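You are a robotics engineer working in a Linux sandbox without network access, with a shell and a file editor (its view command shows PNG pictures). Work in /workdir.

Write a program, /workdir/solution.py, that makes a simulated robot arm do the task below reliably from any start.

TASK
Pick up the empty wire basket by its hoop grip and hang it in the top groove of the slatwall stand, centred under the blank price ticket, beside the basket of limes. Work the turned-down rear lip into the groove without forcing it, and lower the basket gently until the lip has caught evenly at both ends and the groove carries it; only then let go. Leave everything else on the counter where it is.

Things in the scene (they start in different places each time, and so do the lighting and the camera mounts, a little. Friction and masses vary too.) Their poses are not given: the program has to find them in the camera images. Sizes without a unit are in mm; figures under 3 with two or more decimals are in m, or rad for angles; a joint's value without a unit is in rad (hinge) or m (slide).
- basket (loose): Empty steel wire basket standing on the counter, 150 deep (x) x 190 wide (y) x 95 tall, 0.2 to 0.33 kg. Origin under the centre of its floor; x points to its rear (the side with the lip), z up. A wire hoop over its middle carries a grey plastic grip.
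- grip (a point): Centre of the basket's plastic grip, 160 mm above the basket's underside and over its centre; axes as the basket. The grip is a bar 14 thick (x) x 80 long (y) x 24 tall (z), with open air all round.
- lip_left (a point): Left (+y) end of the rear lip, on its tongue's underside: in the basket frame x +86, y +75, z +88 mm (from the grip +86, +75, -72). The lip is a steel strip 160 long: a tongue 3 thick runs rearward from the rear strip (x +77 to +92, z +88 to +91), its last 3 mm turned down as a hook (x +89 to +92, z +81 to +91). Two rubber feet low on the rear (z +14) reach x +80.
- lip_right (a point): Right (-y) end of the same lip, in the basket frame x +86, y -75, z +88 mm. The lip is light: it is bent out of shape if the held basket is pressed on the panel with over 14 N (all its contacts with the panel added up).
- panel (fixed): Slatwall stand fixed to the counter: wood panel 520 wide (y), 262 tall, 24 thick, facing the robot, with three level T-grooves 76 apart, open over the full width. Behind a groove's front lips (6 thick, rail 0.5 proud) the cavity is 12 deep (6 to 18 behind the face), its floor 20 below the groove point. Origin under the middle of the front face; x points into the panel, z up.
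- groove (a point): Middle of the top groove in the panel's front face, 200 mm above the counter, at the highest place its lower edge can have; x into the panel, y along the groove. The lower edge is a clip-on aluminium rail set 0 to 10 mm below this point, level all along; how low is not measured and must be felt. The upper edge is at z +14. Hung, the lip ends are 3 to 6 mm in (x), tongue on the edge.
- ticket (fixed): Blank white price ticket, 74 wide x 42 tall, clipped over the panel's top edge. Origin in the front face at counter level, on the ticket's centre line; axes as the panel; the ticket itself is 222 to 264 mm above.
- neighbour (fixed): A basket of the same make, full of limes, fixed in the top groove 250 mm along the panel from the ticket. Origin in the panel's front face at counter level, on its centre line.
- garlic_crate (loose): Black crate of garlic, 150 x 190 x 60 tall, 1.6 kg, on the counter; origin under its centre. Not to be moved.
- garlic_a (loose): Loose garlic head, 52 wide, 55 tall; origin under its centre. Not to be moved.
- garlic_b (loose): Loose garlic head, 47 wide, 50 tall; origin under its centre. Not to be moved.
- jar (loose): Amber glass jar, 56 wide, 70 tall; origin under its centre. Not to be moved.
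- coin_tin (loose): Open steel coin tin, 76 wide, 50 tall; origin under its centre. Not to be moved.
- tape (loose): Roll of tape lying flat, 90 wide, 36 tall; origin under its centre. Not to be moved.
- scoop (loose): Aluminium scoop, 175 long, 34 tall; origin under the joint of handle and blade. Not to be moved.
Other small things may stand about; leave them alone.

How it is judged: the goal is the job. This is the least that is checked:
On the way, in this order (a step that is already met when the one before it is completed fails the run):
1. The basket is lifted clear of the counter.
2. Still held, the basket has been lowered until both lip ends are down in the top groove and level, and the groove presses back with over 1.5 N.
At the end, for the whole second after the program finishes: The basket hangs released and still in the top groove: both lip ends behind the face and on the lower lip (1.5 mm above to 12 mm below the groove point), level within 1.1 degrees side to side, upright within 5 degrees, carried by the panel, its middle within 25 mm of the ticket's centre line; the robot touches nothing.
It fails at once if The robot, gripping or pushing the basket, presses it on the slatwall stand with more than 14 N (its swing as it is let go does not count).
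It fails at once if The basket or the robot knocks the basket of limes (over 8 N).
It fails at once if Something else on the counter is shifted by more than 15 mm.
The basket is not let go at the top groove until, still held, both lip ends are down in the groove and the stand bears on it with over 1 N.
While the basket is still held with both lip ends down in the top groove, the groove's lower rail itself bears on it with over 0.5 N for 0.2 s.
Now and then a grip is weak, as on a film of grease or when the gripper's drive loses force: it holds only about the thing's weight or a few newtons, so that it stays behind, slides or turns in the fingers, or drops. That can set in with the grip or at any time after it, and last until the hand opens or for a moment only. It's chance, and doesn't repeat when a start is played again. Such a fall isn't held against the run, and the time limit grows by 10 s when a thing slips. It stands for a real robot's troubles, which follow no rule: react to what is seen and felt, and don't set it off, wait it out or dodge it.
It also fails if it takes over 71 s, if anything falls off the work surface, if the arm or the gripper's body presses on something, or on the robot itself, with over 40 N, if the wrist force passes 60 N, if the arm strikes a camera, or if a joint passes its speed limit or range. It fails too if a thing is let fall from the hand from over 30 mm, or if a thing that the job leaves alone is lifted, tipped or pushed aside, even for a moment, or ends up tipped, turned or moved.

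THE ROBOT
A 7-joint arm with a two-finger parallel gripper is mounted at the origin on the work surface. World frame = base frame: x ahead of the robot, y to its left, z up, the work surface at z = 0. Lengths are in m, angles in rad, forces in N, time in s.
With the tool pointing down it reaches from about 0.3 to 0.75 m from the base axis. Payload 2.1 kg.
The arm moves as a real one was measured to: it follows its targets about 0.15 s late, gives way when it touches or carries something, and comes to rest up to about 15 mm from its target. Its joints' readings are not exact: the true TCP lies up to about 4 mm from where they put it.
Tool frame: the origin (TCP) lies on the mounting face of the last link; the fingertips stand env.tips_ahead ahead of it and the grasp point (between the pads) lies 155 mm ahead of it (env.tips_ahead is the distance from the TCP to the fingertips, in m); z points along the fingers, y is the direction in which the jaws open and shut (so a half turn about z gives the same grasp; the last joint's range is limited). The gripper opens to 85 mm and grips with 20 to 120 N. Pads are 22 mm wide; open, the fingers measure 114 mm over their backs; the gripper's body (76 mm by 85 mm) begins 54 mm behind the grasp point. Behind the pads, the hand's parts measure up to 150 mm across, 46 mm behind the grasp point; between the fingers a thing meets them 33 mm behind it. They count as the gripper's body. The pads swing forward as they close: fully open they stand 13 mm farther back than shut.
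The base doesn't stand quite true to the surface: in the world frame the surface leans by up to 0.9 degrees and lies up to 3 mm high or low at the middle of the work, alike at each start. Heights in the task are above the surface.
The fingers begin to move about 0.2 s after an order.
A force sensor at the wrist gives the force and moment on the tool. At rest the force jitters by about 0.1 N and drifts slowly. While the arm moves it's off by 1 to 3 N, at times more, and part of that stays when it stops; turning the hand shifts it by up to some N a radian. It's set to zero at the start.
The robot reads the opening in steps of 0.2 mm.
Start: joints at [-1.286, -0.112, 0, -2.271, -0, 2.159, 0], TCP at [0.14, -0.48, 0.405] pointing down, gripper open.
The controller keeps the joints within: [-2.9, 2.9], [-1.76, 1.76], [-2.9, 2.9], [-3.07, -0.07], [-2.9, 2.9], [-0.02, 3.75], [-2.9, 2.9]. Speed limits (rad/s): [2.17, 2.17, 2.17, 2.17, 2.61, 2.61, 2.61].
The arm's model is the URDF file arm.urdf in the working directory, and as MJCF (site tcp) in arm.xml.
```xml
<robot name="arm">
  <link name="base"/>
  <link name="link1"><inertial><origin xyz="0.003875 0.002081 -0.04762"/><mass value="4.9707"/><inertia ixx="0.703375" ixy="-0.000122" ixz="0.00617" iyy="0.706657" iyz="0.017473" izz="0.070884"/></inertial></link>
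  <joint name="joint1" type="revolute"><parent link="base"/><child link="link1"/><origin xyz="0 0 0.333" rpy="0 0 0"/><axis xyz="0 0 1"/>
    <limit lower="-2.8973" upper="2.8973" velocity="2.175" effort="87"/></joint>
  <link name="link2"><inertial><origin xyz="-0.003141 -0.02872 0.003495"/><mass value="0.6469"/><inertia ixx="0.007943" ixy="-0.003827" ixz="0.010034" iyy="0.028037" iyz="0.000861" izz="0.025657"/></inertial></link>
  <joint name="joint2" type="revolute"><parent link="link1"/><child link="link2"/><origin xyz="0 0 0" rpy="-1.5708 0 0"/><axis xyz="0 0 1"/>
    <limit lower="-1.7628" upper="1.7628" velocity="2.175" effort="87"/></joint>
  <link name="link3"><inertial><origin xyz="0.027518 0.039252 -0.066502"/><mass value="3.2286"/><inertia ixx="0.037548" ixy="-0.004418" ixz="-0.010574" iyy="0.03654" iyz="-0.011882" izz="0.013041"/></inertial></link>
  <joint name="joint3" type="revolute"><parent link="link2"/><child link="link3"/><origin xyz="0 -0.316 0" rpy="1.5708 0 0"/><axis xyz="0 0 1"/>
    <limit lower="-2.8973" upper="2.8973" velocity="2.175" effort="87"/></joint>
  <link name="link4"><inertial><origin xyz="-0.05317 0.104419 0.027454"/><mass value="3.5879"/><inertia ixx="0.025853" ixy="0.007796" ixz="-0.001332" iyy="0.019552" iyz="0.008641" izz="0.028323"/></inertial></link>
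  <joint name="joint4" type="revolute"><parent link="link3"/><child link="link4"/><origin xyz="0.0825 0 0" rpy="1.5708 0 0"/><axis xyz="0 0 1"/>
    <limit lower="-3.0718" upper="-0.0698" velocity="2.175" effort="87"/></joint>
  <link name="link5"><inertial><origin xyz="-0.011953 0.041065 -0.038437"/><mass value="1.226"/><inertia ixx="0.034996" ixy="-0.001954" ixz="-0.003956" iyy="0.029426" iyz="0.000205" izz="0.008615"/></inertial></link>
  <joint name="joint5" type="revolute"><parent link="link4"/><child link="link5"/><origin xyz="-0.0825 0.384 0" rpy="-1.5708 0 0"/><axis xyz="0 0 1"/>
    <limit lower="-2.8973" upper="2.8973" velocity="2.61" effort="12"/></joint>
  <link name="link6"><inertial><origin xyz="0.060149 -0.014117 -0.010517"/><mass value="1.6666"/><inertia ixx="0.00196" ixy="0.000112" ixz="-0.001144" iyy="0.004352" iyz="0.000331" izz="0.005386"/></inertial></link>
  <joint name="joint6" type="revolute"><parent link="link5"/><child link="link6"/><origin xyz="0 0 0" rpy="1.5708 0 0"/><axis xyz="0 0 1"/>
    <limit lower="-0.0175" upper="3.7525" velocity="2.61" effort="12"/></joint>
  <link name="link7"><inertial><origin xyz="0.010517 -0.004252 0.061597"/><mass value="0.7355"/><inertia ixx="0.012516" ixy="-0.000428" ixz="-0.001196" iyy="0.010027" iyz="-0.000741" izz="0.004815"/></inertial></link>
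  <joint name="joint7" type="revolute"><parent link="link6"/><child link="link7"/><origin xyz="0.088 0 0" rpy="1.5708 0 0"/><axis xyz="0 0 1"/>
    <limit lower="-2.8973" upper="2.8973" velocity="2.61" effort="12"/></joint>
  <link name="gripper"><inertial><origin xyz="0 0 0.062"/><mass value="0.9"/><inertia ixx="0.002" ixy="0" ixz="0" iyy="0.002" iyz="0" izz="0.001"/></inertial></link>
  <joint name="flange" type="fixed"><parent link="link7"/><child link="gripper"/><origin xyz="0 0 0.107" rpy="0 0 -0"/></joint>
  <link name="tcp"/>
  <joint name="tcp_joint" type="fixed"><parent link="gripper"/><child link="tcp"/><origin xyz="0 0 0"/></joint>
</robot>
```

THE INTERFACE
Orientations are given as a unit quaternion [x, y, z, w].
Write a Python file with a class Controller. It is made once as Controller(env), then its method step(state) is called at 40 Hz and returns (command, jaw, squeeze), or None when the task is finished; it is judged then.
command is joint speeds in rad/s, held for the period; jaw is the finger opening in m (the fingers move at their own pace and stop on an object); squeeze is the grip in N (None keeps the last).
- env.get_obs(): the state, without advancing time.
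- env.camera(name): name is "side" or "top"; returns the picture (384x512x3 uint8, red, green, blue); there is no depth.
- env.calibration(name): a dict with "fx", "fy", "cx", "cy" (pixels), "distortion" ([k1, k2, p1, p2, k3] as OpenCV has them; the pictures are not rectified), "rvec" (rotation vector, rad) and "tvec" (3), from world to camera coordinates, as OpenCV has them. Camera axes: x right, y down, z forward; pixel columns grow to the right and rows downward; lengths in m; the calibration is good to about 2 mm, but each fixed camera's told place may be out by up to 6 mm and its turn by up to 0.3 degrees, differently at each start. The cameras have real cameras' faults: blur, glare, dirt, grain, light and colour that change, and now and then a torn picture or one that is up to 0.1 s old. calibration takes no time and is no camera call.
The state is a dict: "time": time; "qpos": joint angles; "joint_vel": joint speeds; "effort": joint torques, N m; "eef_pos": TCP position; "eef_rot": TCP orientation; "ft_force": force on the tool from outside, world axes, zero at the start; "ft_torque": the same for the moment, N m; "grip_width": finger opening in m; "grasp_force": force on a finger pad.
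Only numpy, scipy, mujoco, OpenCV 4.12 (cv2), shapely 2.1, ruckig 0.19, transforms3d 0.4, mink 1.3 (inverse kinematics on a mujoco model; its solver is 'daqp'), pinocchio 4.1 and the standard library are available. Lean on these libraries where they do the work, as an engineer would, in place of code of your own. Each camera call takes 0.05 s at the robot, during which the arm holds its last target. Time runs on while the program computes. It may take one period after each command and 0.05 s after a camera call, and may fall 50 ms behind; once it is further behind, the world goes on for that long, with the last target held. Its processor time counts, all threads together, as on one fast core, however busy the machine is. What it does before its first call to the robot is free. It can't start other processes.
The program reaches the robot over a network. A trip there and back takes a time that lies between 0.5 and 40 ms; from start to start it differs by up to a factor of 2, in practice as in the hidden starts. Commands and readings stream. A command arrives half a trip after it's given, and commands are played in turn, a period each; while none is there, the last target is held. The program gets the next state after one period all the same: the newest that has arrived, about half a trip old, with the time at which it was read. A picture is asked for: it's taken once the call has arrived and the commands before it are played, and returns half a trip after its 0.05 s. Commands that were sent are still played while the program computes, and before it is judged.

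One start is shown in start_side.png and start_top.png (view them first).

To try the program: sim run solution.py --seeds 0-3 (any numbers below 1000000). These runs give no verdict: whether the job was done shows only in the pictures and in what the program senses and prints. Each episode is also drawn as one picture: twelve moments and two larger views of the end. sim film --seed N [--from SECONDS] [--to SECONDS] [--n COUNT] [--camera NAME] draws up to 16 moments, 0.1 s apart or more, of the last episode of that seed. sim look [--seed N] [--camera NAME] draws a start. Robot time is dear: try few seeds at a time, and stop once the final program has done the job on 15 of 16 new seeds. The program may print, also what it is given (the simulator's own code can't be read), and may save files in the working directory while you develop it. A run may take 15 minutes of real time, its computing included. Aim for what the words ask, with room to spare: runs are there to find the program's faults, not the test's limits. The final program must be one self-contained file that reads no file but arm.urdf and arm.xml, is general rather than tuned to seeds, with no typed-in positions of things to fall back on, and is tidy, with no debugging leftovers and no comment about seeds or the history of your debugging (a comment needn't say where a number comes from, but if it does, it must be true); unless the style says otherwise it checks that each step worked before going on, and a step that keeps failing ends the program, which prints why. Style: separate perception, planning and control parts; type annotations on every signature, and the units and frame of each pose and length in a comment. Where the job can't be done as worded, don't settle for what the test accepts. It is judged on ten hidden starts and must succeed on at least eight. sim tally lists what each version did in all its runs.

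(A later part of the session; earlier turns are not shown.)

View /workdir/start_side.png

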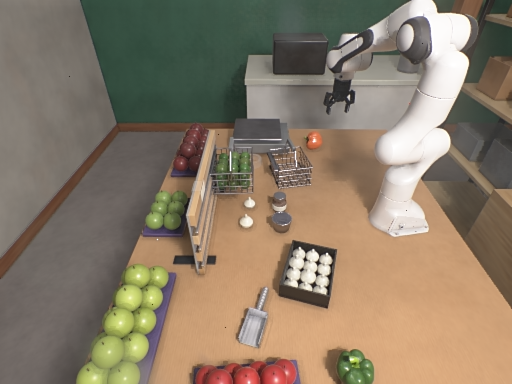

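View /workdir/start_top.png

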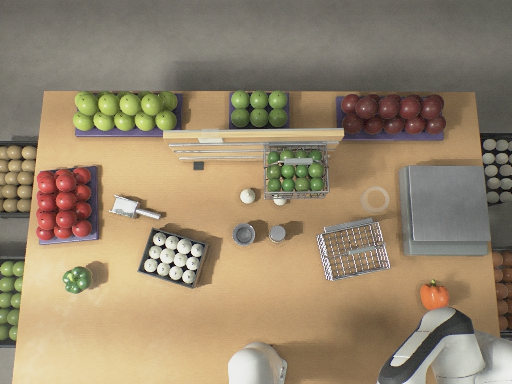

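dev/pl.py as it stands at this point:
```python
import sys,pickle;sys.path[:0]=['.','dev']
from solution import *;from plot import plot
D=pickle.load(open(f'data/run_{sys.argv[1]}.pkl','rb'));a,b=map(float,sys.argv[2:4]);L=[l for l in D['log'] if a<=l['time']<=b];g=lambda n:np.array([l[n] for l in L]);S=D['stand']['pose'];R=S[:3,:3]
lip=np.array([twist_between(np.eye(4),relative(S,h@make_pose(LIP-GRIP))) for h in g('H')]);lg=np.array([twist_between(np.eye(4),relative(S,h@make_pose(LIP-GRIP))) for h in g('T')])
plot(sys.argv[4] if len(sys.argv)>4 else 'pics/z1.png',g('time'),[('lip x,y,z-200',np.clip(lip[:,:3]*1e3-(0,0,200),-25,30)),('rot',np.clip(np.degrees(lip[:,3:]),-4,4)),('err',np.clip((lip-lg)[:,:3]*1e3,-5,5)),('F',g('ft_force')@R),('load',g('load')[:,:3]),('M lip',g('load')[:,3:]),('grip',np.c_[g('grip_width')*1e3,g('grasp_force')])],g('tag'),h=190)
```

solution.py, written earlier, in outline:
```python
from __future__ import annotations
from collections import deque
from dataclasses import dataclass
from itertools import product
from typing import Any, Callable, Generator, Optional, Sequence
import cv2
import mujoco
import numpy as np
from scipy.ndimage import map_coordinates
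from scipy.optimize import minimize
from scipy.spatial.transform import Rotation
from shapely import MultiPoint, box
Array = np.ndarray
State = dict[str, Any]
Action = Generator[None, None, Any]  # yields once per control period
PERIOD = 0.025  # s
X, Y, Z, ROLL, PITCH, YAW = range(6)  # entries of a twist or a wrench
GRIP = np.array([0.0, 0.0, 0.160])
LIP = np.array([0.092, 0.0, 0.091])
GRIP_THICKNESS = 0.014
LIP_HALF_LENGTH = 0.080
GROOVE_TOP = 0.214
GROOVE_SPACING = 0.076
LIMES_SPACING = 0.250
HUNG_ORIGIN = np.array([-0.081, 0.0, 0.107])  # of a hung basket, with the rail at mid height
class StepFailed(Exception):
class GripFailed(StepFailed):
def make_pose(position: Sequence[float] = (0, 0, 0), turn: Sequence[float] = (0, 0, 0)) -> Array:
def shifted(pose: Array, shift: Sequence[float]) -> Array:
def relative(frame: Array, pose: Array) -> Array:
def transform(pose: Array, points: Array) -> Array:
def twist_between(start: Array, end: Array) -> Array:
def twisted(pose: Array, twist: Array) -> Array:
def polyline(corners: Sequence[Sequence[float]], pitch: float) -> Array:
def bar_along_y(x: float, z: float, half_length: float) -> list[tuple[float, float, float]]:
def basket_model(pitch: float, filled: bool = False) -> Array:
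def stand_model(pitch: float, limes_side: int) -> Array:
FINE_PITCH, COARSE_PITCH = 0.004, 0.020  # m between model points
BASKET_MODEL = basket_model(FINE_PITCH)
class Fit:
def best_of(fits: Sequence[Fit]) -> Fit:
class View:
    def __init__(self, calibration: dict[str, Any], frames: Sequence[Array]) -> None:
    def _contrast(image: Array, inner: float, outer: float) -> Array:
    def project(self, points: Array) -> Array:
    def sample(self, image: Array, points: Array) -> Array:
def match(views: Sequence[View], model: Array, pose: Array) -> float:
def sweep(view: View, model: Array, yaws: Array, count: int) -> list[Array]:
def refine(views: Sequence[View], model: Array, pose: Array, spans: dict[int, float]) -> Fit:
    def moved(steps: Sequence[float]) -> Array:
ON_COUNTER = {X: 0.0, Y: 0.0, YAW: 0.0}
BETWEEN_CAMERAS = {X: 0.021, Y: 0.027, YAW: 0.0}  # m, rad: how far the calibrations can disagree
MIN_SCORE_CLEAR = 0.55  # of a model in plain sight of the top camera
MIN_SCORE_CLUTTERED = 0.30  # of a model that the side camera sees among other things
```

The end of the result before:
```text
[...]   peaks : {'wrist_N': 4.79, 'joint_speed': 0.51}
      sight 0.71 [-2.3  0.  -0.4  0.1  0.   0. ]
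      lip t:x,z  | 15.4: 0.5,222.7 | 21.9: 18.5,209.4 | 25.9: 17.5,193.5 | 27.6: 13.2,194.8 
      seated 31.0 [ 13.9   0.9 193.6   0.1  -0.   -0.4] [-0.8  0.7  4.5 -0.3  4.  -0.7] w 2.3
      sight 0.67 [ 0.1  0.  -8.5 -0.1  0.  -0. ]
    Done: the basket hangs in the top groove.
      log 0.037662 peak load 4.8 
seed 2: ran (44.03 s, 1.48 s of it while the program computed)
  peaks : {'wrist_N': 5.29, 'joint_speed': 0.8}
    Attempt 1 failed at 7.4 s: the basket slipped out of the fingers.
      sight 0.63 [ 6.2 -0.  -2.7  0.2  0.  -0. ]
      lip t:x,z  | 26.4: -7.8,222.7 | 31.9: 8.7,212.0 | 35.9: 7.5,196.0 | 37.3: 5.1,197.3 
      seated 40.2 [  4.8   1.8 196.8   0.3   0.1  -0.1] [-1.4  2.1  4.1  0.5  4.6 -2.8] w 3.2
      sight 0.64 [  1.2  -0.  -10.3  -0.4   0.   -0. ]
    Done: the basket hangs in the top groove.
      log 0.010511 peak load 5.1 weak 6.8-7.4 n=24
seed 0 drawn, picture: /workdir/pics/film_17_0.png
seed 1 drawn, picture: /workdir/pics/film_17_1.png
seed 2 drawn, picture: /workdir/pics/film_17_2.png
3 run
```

```bash
cd /workdir; python3 dev/pl.py 037662 12 35; python3 dev/pl.py 010511 4 9 pics/z2.png
```

View /workdir/pics/z1.png

View /workdir/pics/z2.png

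View /workdir/pics/film_17_2.png

```text
Traceback (most recent call last):
  File "/workdir/dev/pl.py", line 3, in <module>
    D=pickle.load(open(f'data/run_{sys.argv[1]}.pkl','rb'));a,b=map(float,sys.argv[2:4]);L=[l for l in D['log'] if a<=l['time']<=b];g=lambda n:np.array([l[n] for l in L]);S=D['stand']['pose'];R=S[:3,:3]
                  ~~~~^^^^^^^^^^^^^^^^^^^^^^^^^^^^^^^^^^^^
FileNotFoundError: [Errno 2] No such file or directory: 'data/run_037662.pkl'
Traceback (most recent call last):
  File "/workdir/dev/pl.py", line 3, in <module>
    D=pickle.load(open(f'data/run_{sys.argv[1]}.pkl','rb'));a,b=map(float,sys.argv[2:4]);L=[l for l in D['log'] if a<=l['time']<=b];g=lambda n:np.array([l[n] for l in L]);S=D['stand']['pose'];R=S[:3,:3]
                  ~~~~^^^^^^^^^^^^^^^^^^^^^^^^^^^^^^^^^^^^
FileNotFoundError: [Errno 2] No such file or directory: 'data/run_010511.pkl'
```

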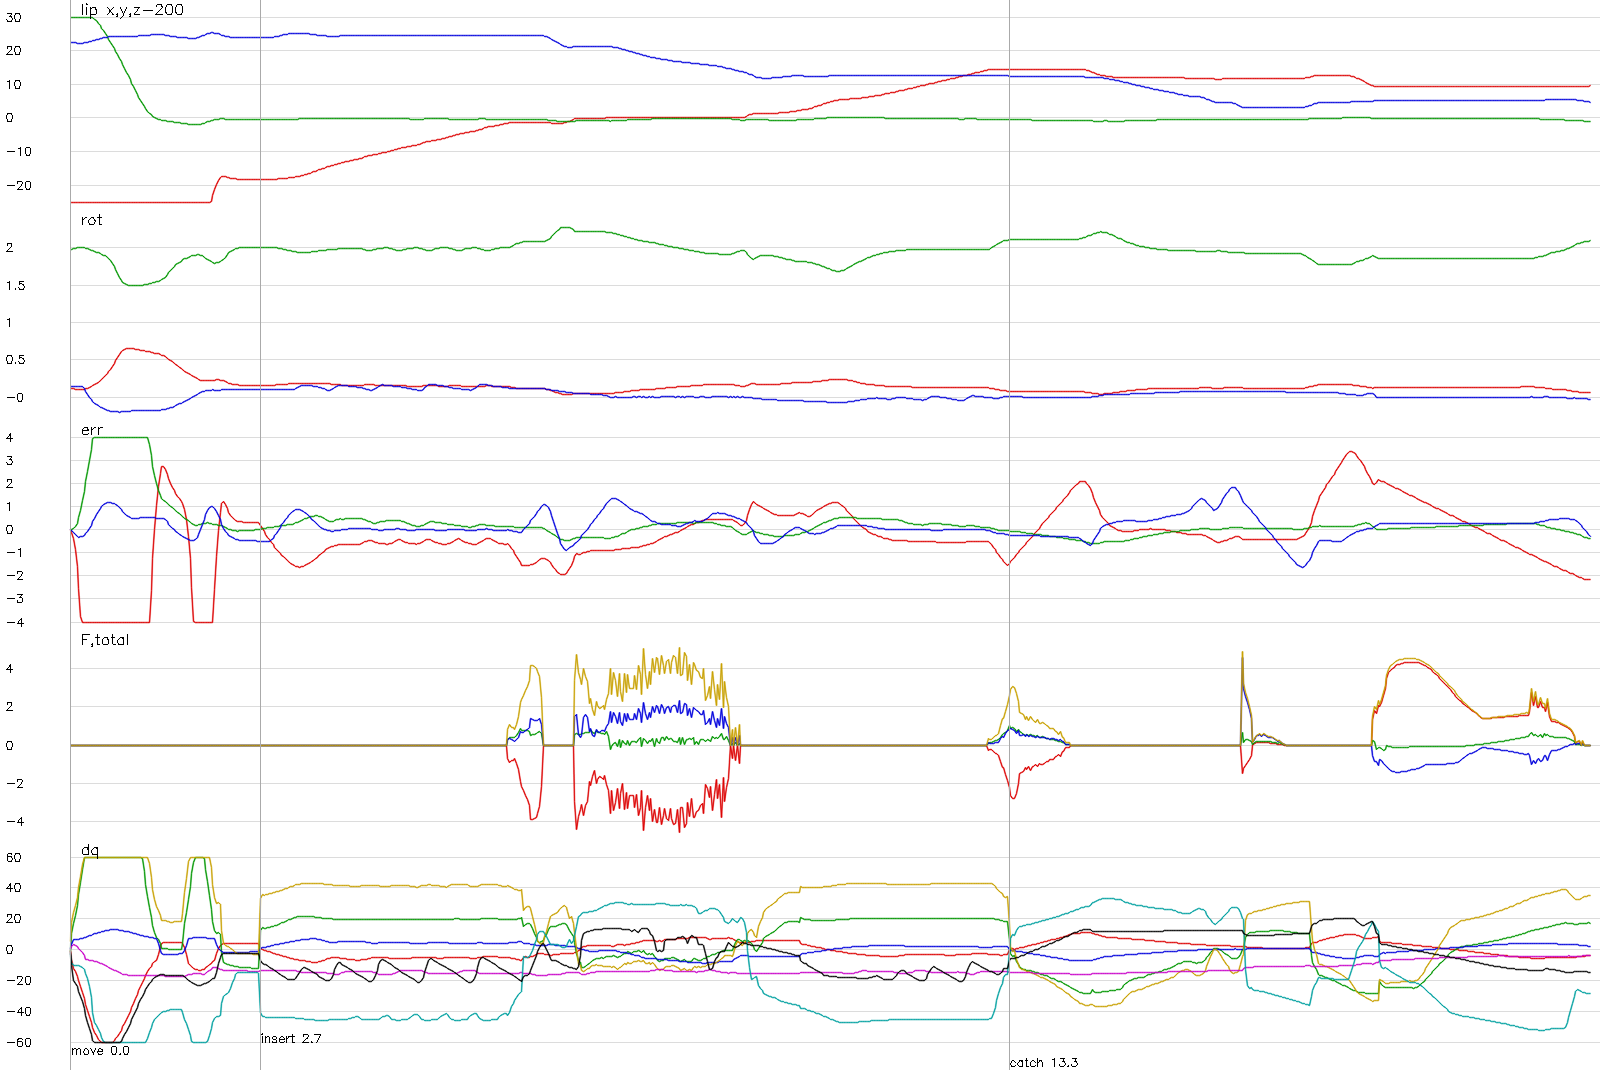

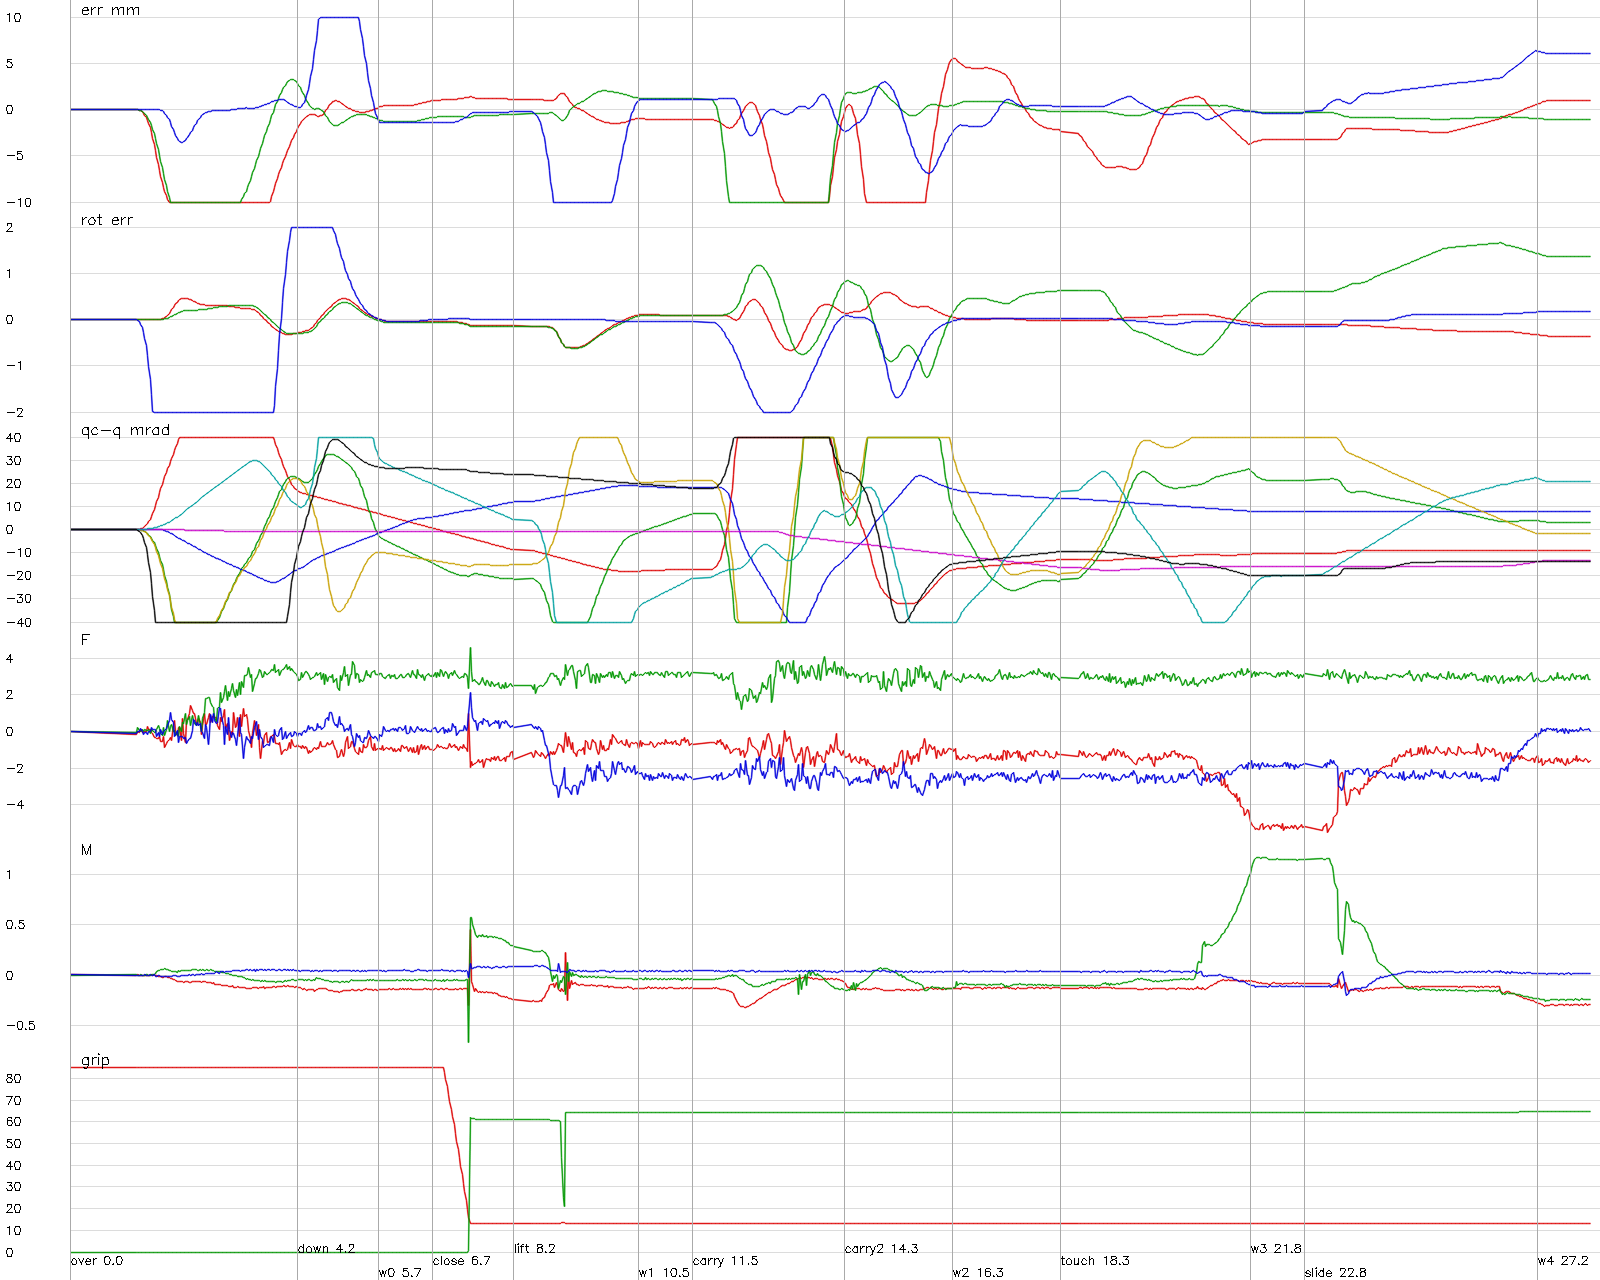

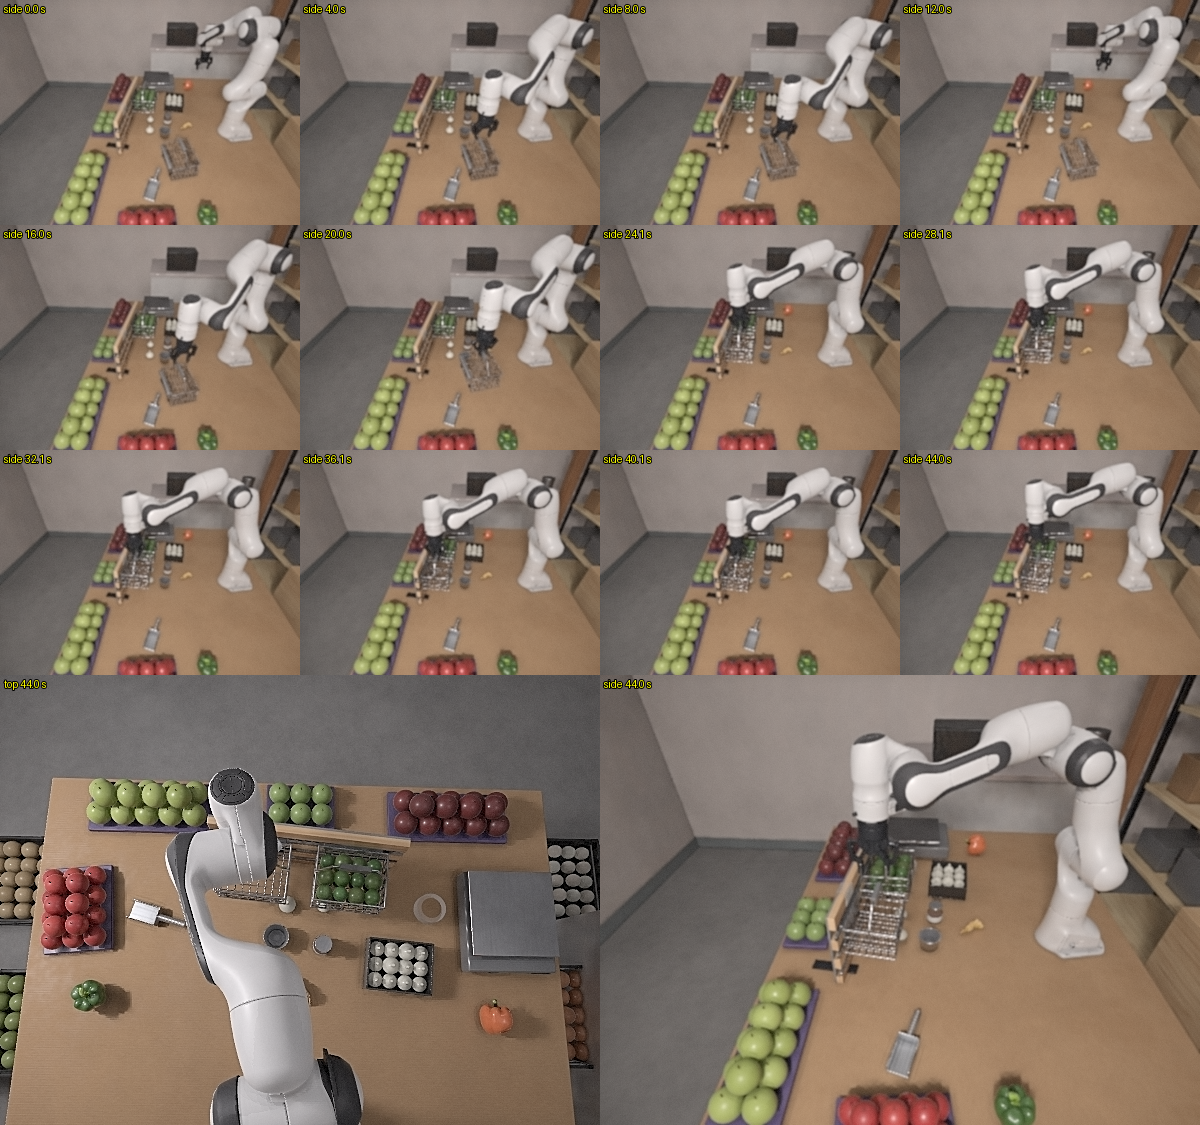

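```bash
cd /workdir; python3 dev/pl.py 0.010511 23 44; python3 dev/pl.py 0.010511 4 9 pics/z2.png
cat > dev/end.py <<'E'
import sys,pickle;sys.path[:0]=['.','dev']
from solution import *
T=[];k=6 if len(sys.argv)<5 else 3
for f in sys.argv[1:]:
    D=pickle.load(open(f'data/run_{f}.pkl','rb'));fr=[p[2] for p in D['pics'] if p[1]=='side'][-5:];V=View(D['cal']['side'],fr)
    x,y=(V.project(transform(D['stand']['pose'],np.array([-.06,0,.17])))-(50,60)).astype(int)
    T.append(cv2.resize(np.median(fr,0).astype(np.uint8)[y:y+120,x:x+100,::-1],None,fx=k,fy=k,interpolation=cv2.INTER_CUBIC))
n=min(len(T),6);T+=[T[0]*0]*(-len(T)%n)
cv2.imwrite('pics/z3.png',np.vstack([np.hstack(T[i:i+n]) for i in range(0,len(T),n)]))
E
python3 dev/end.py 0.002623 0.037662 0.010511
```

View /workdir/pics/z1.png

View /workdir/pics/z2.png

View /workdir/pics/z3.png

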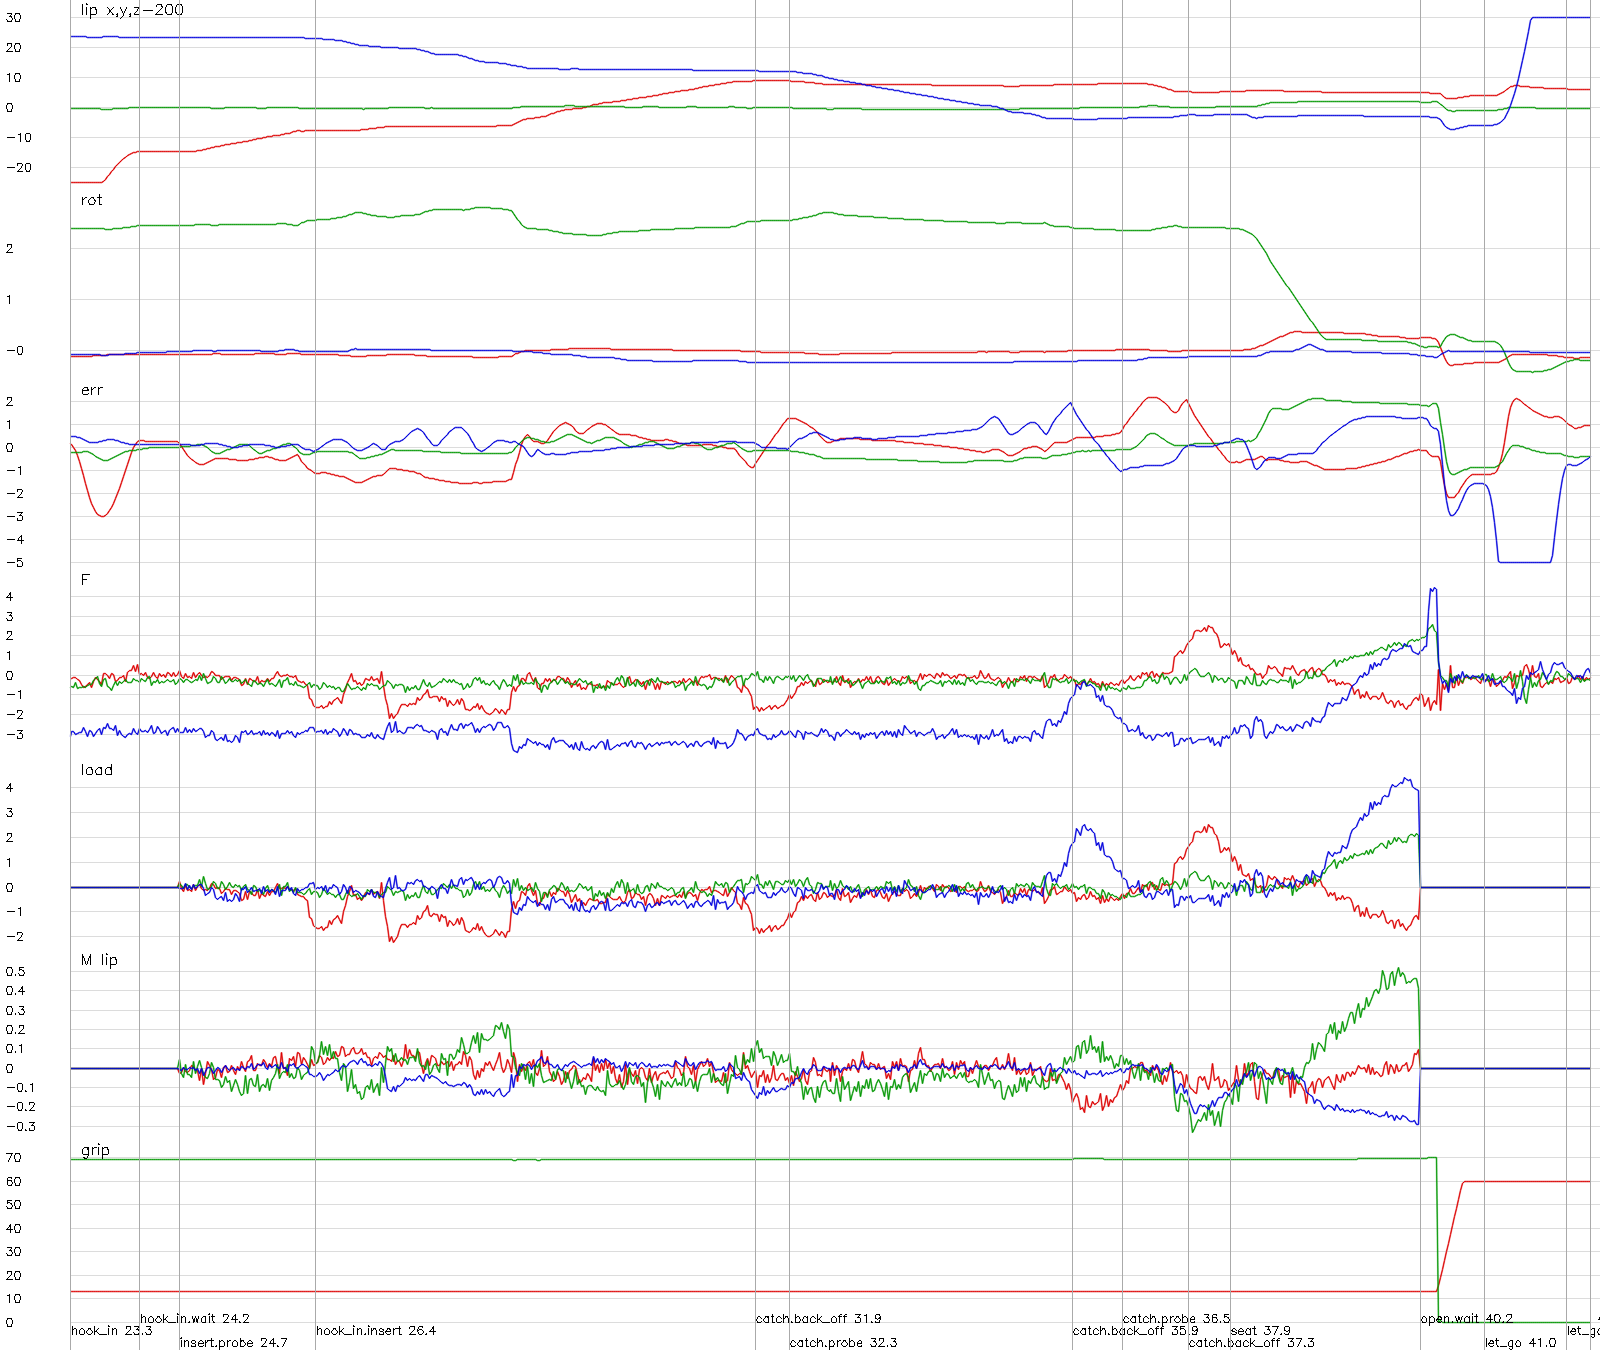

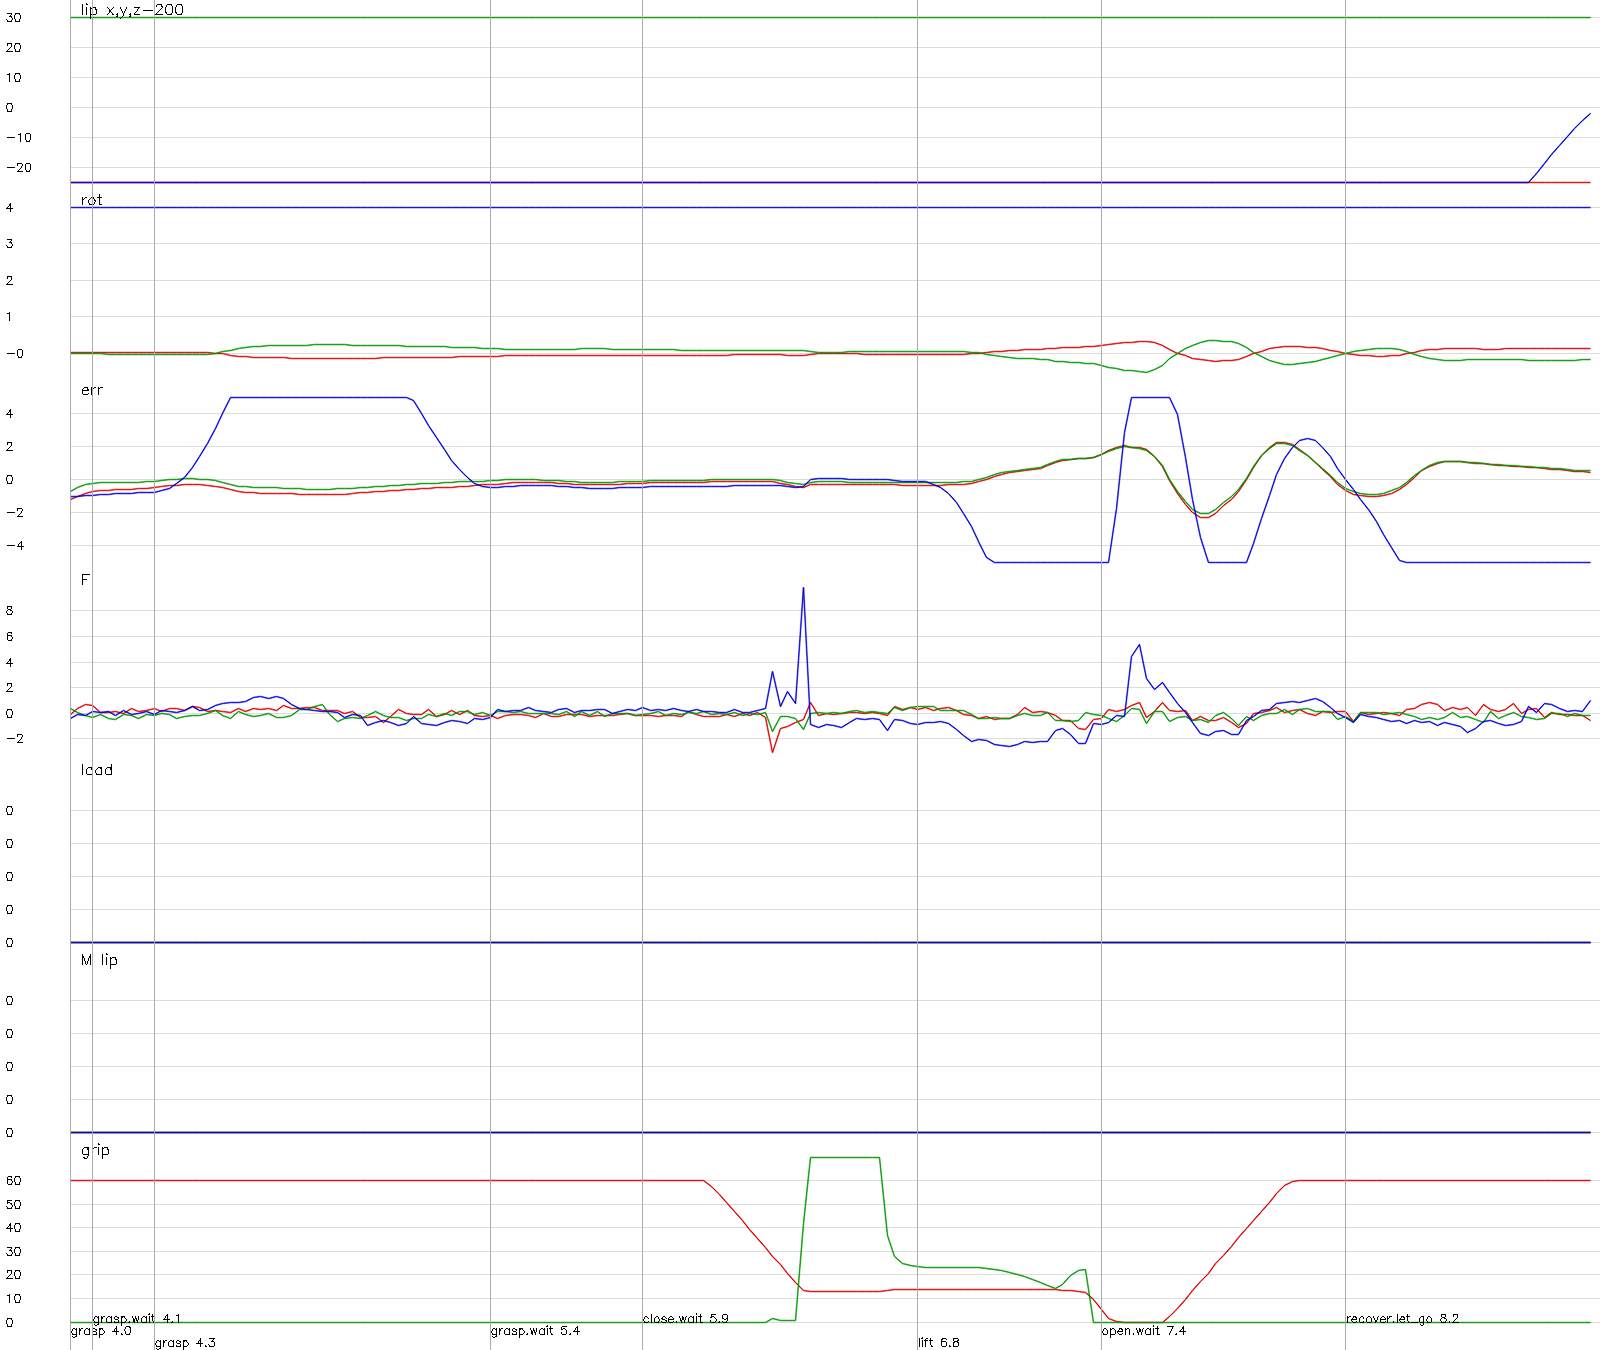

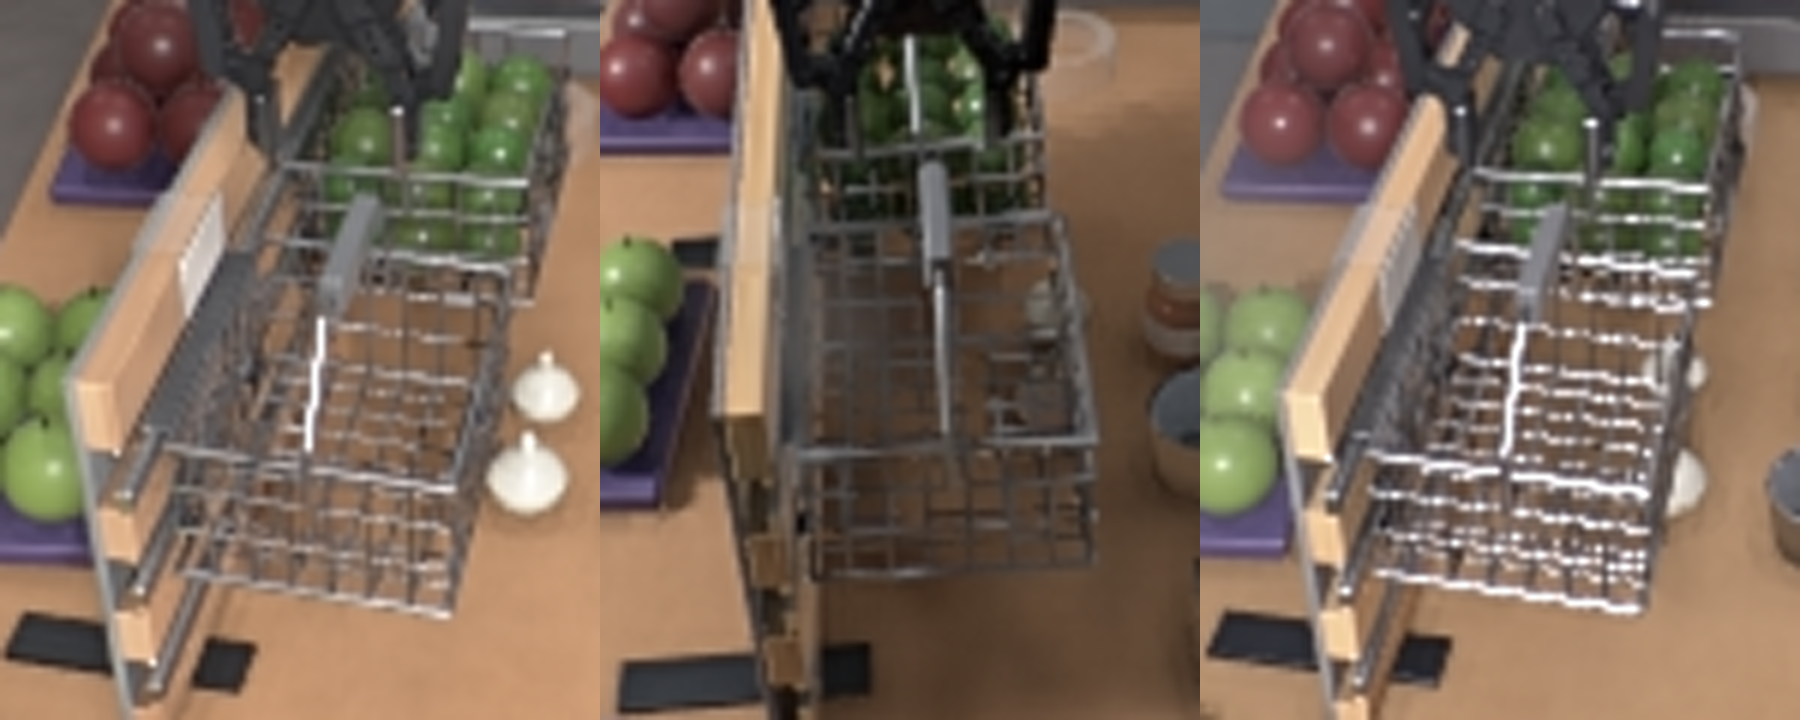

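```bash
cd /workdir; cat > dev/lev.py <<'E'
import sys,pickle;sys.path[:0]=['.','dev']
from solution import *
np.set_printoptions(precision=3,suppress=True,linewidth=170)
for f in sys.argv[1:]:
    D=pickle.load(open(f'data/run_{f}.pkl','rb'));L=D['log'];g=lambda n:np.array([l[n] for l in L]);S=D['stand']['pose'];R=S[:3,:3];tag=g('tag')
    W=np.c_[g('ft_force')@R,g('ft_torque')@R];i=np.where(tag=='insert.probe')[0];W-=W[i[5:-15]].mean(0)
    r=np.array([(l['H']@make_pose(LIP-GRIP))[:3,3]-l['eef_pos'] for l in L])@R
    print(f)
    for n,s in(('face',(tag=='hook_in.insert')&(W[:,4]>.3)),('free',(tag=='catch.probe')&(abs(W[:,4])<.1)),('rail',(tag=='catch.back_off')&(W[:,2]>1.2)),('hook',(tag=='catch.back_off')&(W[:,4]<-.4)),('seat',(tag=='seat')&(W[:,2]>3))):
        if s.any():w=W[s].mean(0);print('  ',n,s.sum(),w,'at lip',w[3:]-np.cross(r[s].mean(0),w[:3]))
    s=np.array([t.startswith('carry') for t in tag]);print('  carry coupling',np.linalg.lstsq(np.c_[W[s,:3],np.ones(s.sum())],W[s,3:])[0][:3].T.ravel())
E
python3 dev/lev.py 0.002623 0.037662 0.010511
```

```text
0.002623
   face 82 [-1.547 -0.047  0.175 -0.013  0.537 -0.117] at lip [-0.003  0.199 -0.112]
   free 181 [ 0.19   0.042  0.1   -0.009 -0.011 -0.001] at lip [-0.018  0.041 -0.004]
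   rail 22 [-0.475 -0.01   2.159 -0.154  0.085 -0.037] at lip [-0.15   0.155 -0.036]
   hook 19 [ 2.025 -0.271 -0.415 -0.042 -0.651 -0.158] at lip [ 0.019 -0.225 -0.136]
   seat 27 [-0.56   1.082  3.662  0.126  0.237  0.024] at lip [-0.118  0.447 -0.076]
  carry coupling [-0.032  0.025  0.026 -0.124  0.064  0.081 -0.     0.002  0.001]
0.037662
   face 99 [-1.572 -0.068  0.304 -0.007  0.487 -0.108] at lip [ 0.009  0.153 -0.101]
   free 165 [ 0.146 -0.048  0.126 -0.002 -0.002  0.002] at lip [0.009 0.041 0.006]
   rail 18 [-0.382  0.089  2.057  0.073  0.11  -0.019] at lip [ 0.054  0.193 -0.026]
   hook 11 [ 1.799 -0.105 -0.282 -0.012 -0.578 -0.12 ] at lip [ 0.012 -0.192 -0.113]
   seat 23 [-0.655  0.459  3.897  0.093  0.142  0.004] at lip [-0.009  0.355 -0.038]
  carry coupling [ 0.014  0.092  0.001 -0.12   0.004 -0.008  0.005  0.004 -0.001]
0.010511
   face 69 [-1.445 -0.141  0.278 -0.003  0.458 -0.097] at lip [ 0.029  0.151 -0.085]
   free 161 [-0.047 -0.01   0.071 -0.011 -0.005 -0.001] at lip [-0.009 -0.01   0.   ]
   rail 21 [-0.269 -0.13   2.064 -0.21   0.031 -0.041] at lip [-0.18  0.14 -0.03]
   hook 21 [ 2.14   0.284 -0.283 -0.013 -0.651 -0.157] at lip [-0.078 -0.187 -0.181]
   seat 28 [-1.153  1.774  3.943  0.404  0.389 -0.088] at lip [ 0.002  0.49  -0.251]
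  carry coupling [-0.031  0.024 -0.004 -0.07   0.091 -0.032 -0.    -0.    -0.001]
```

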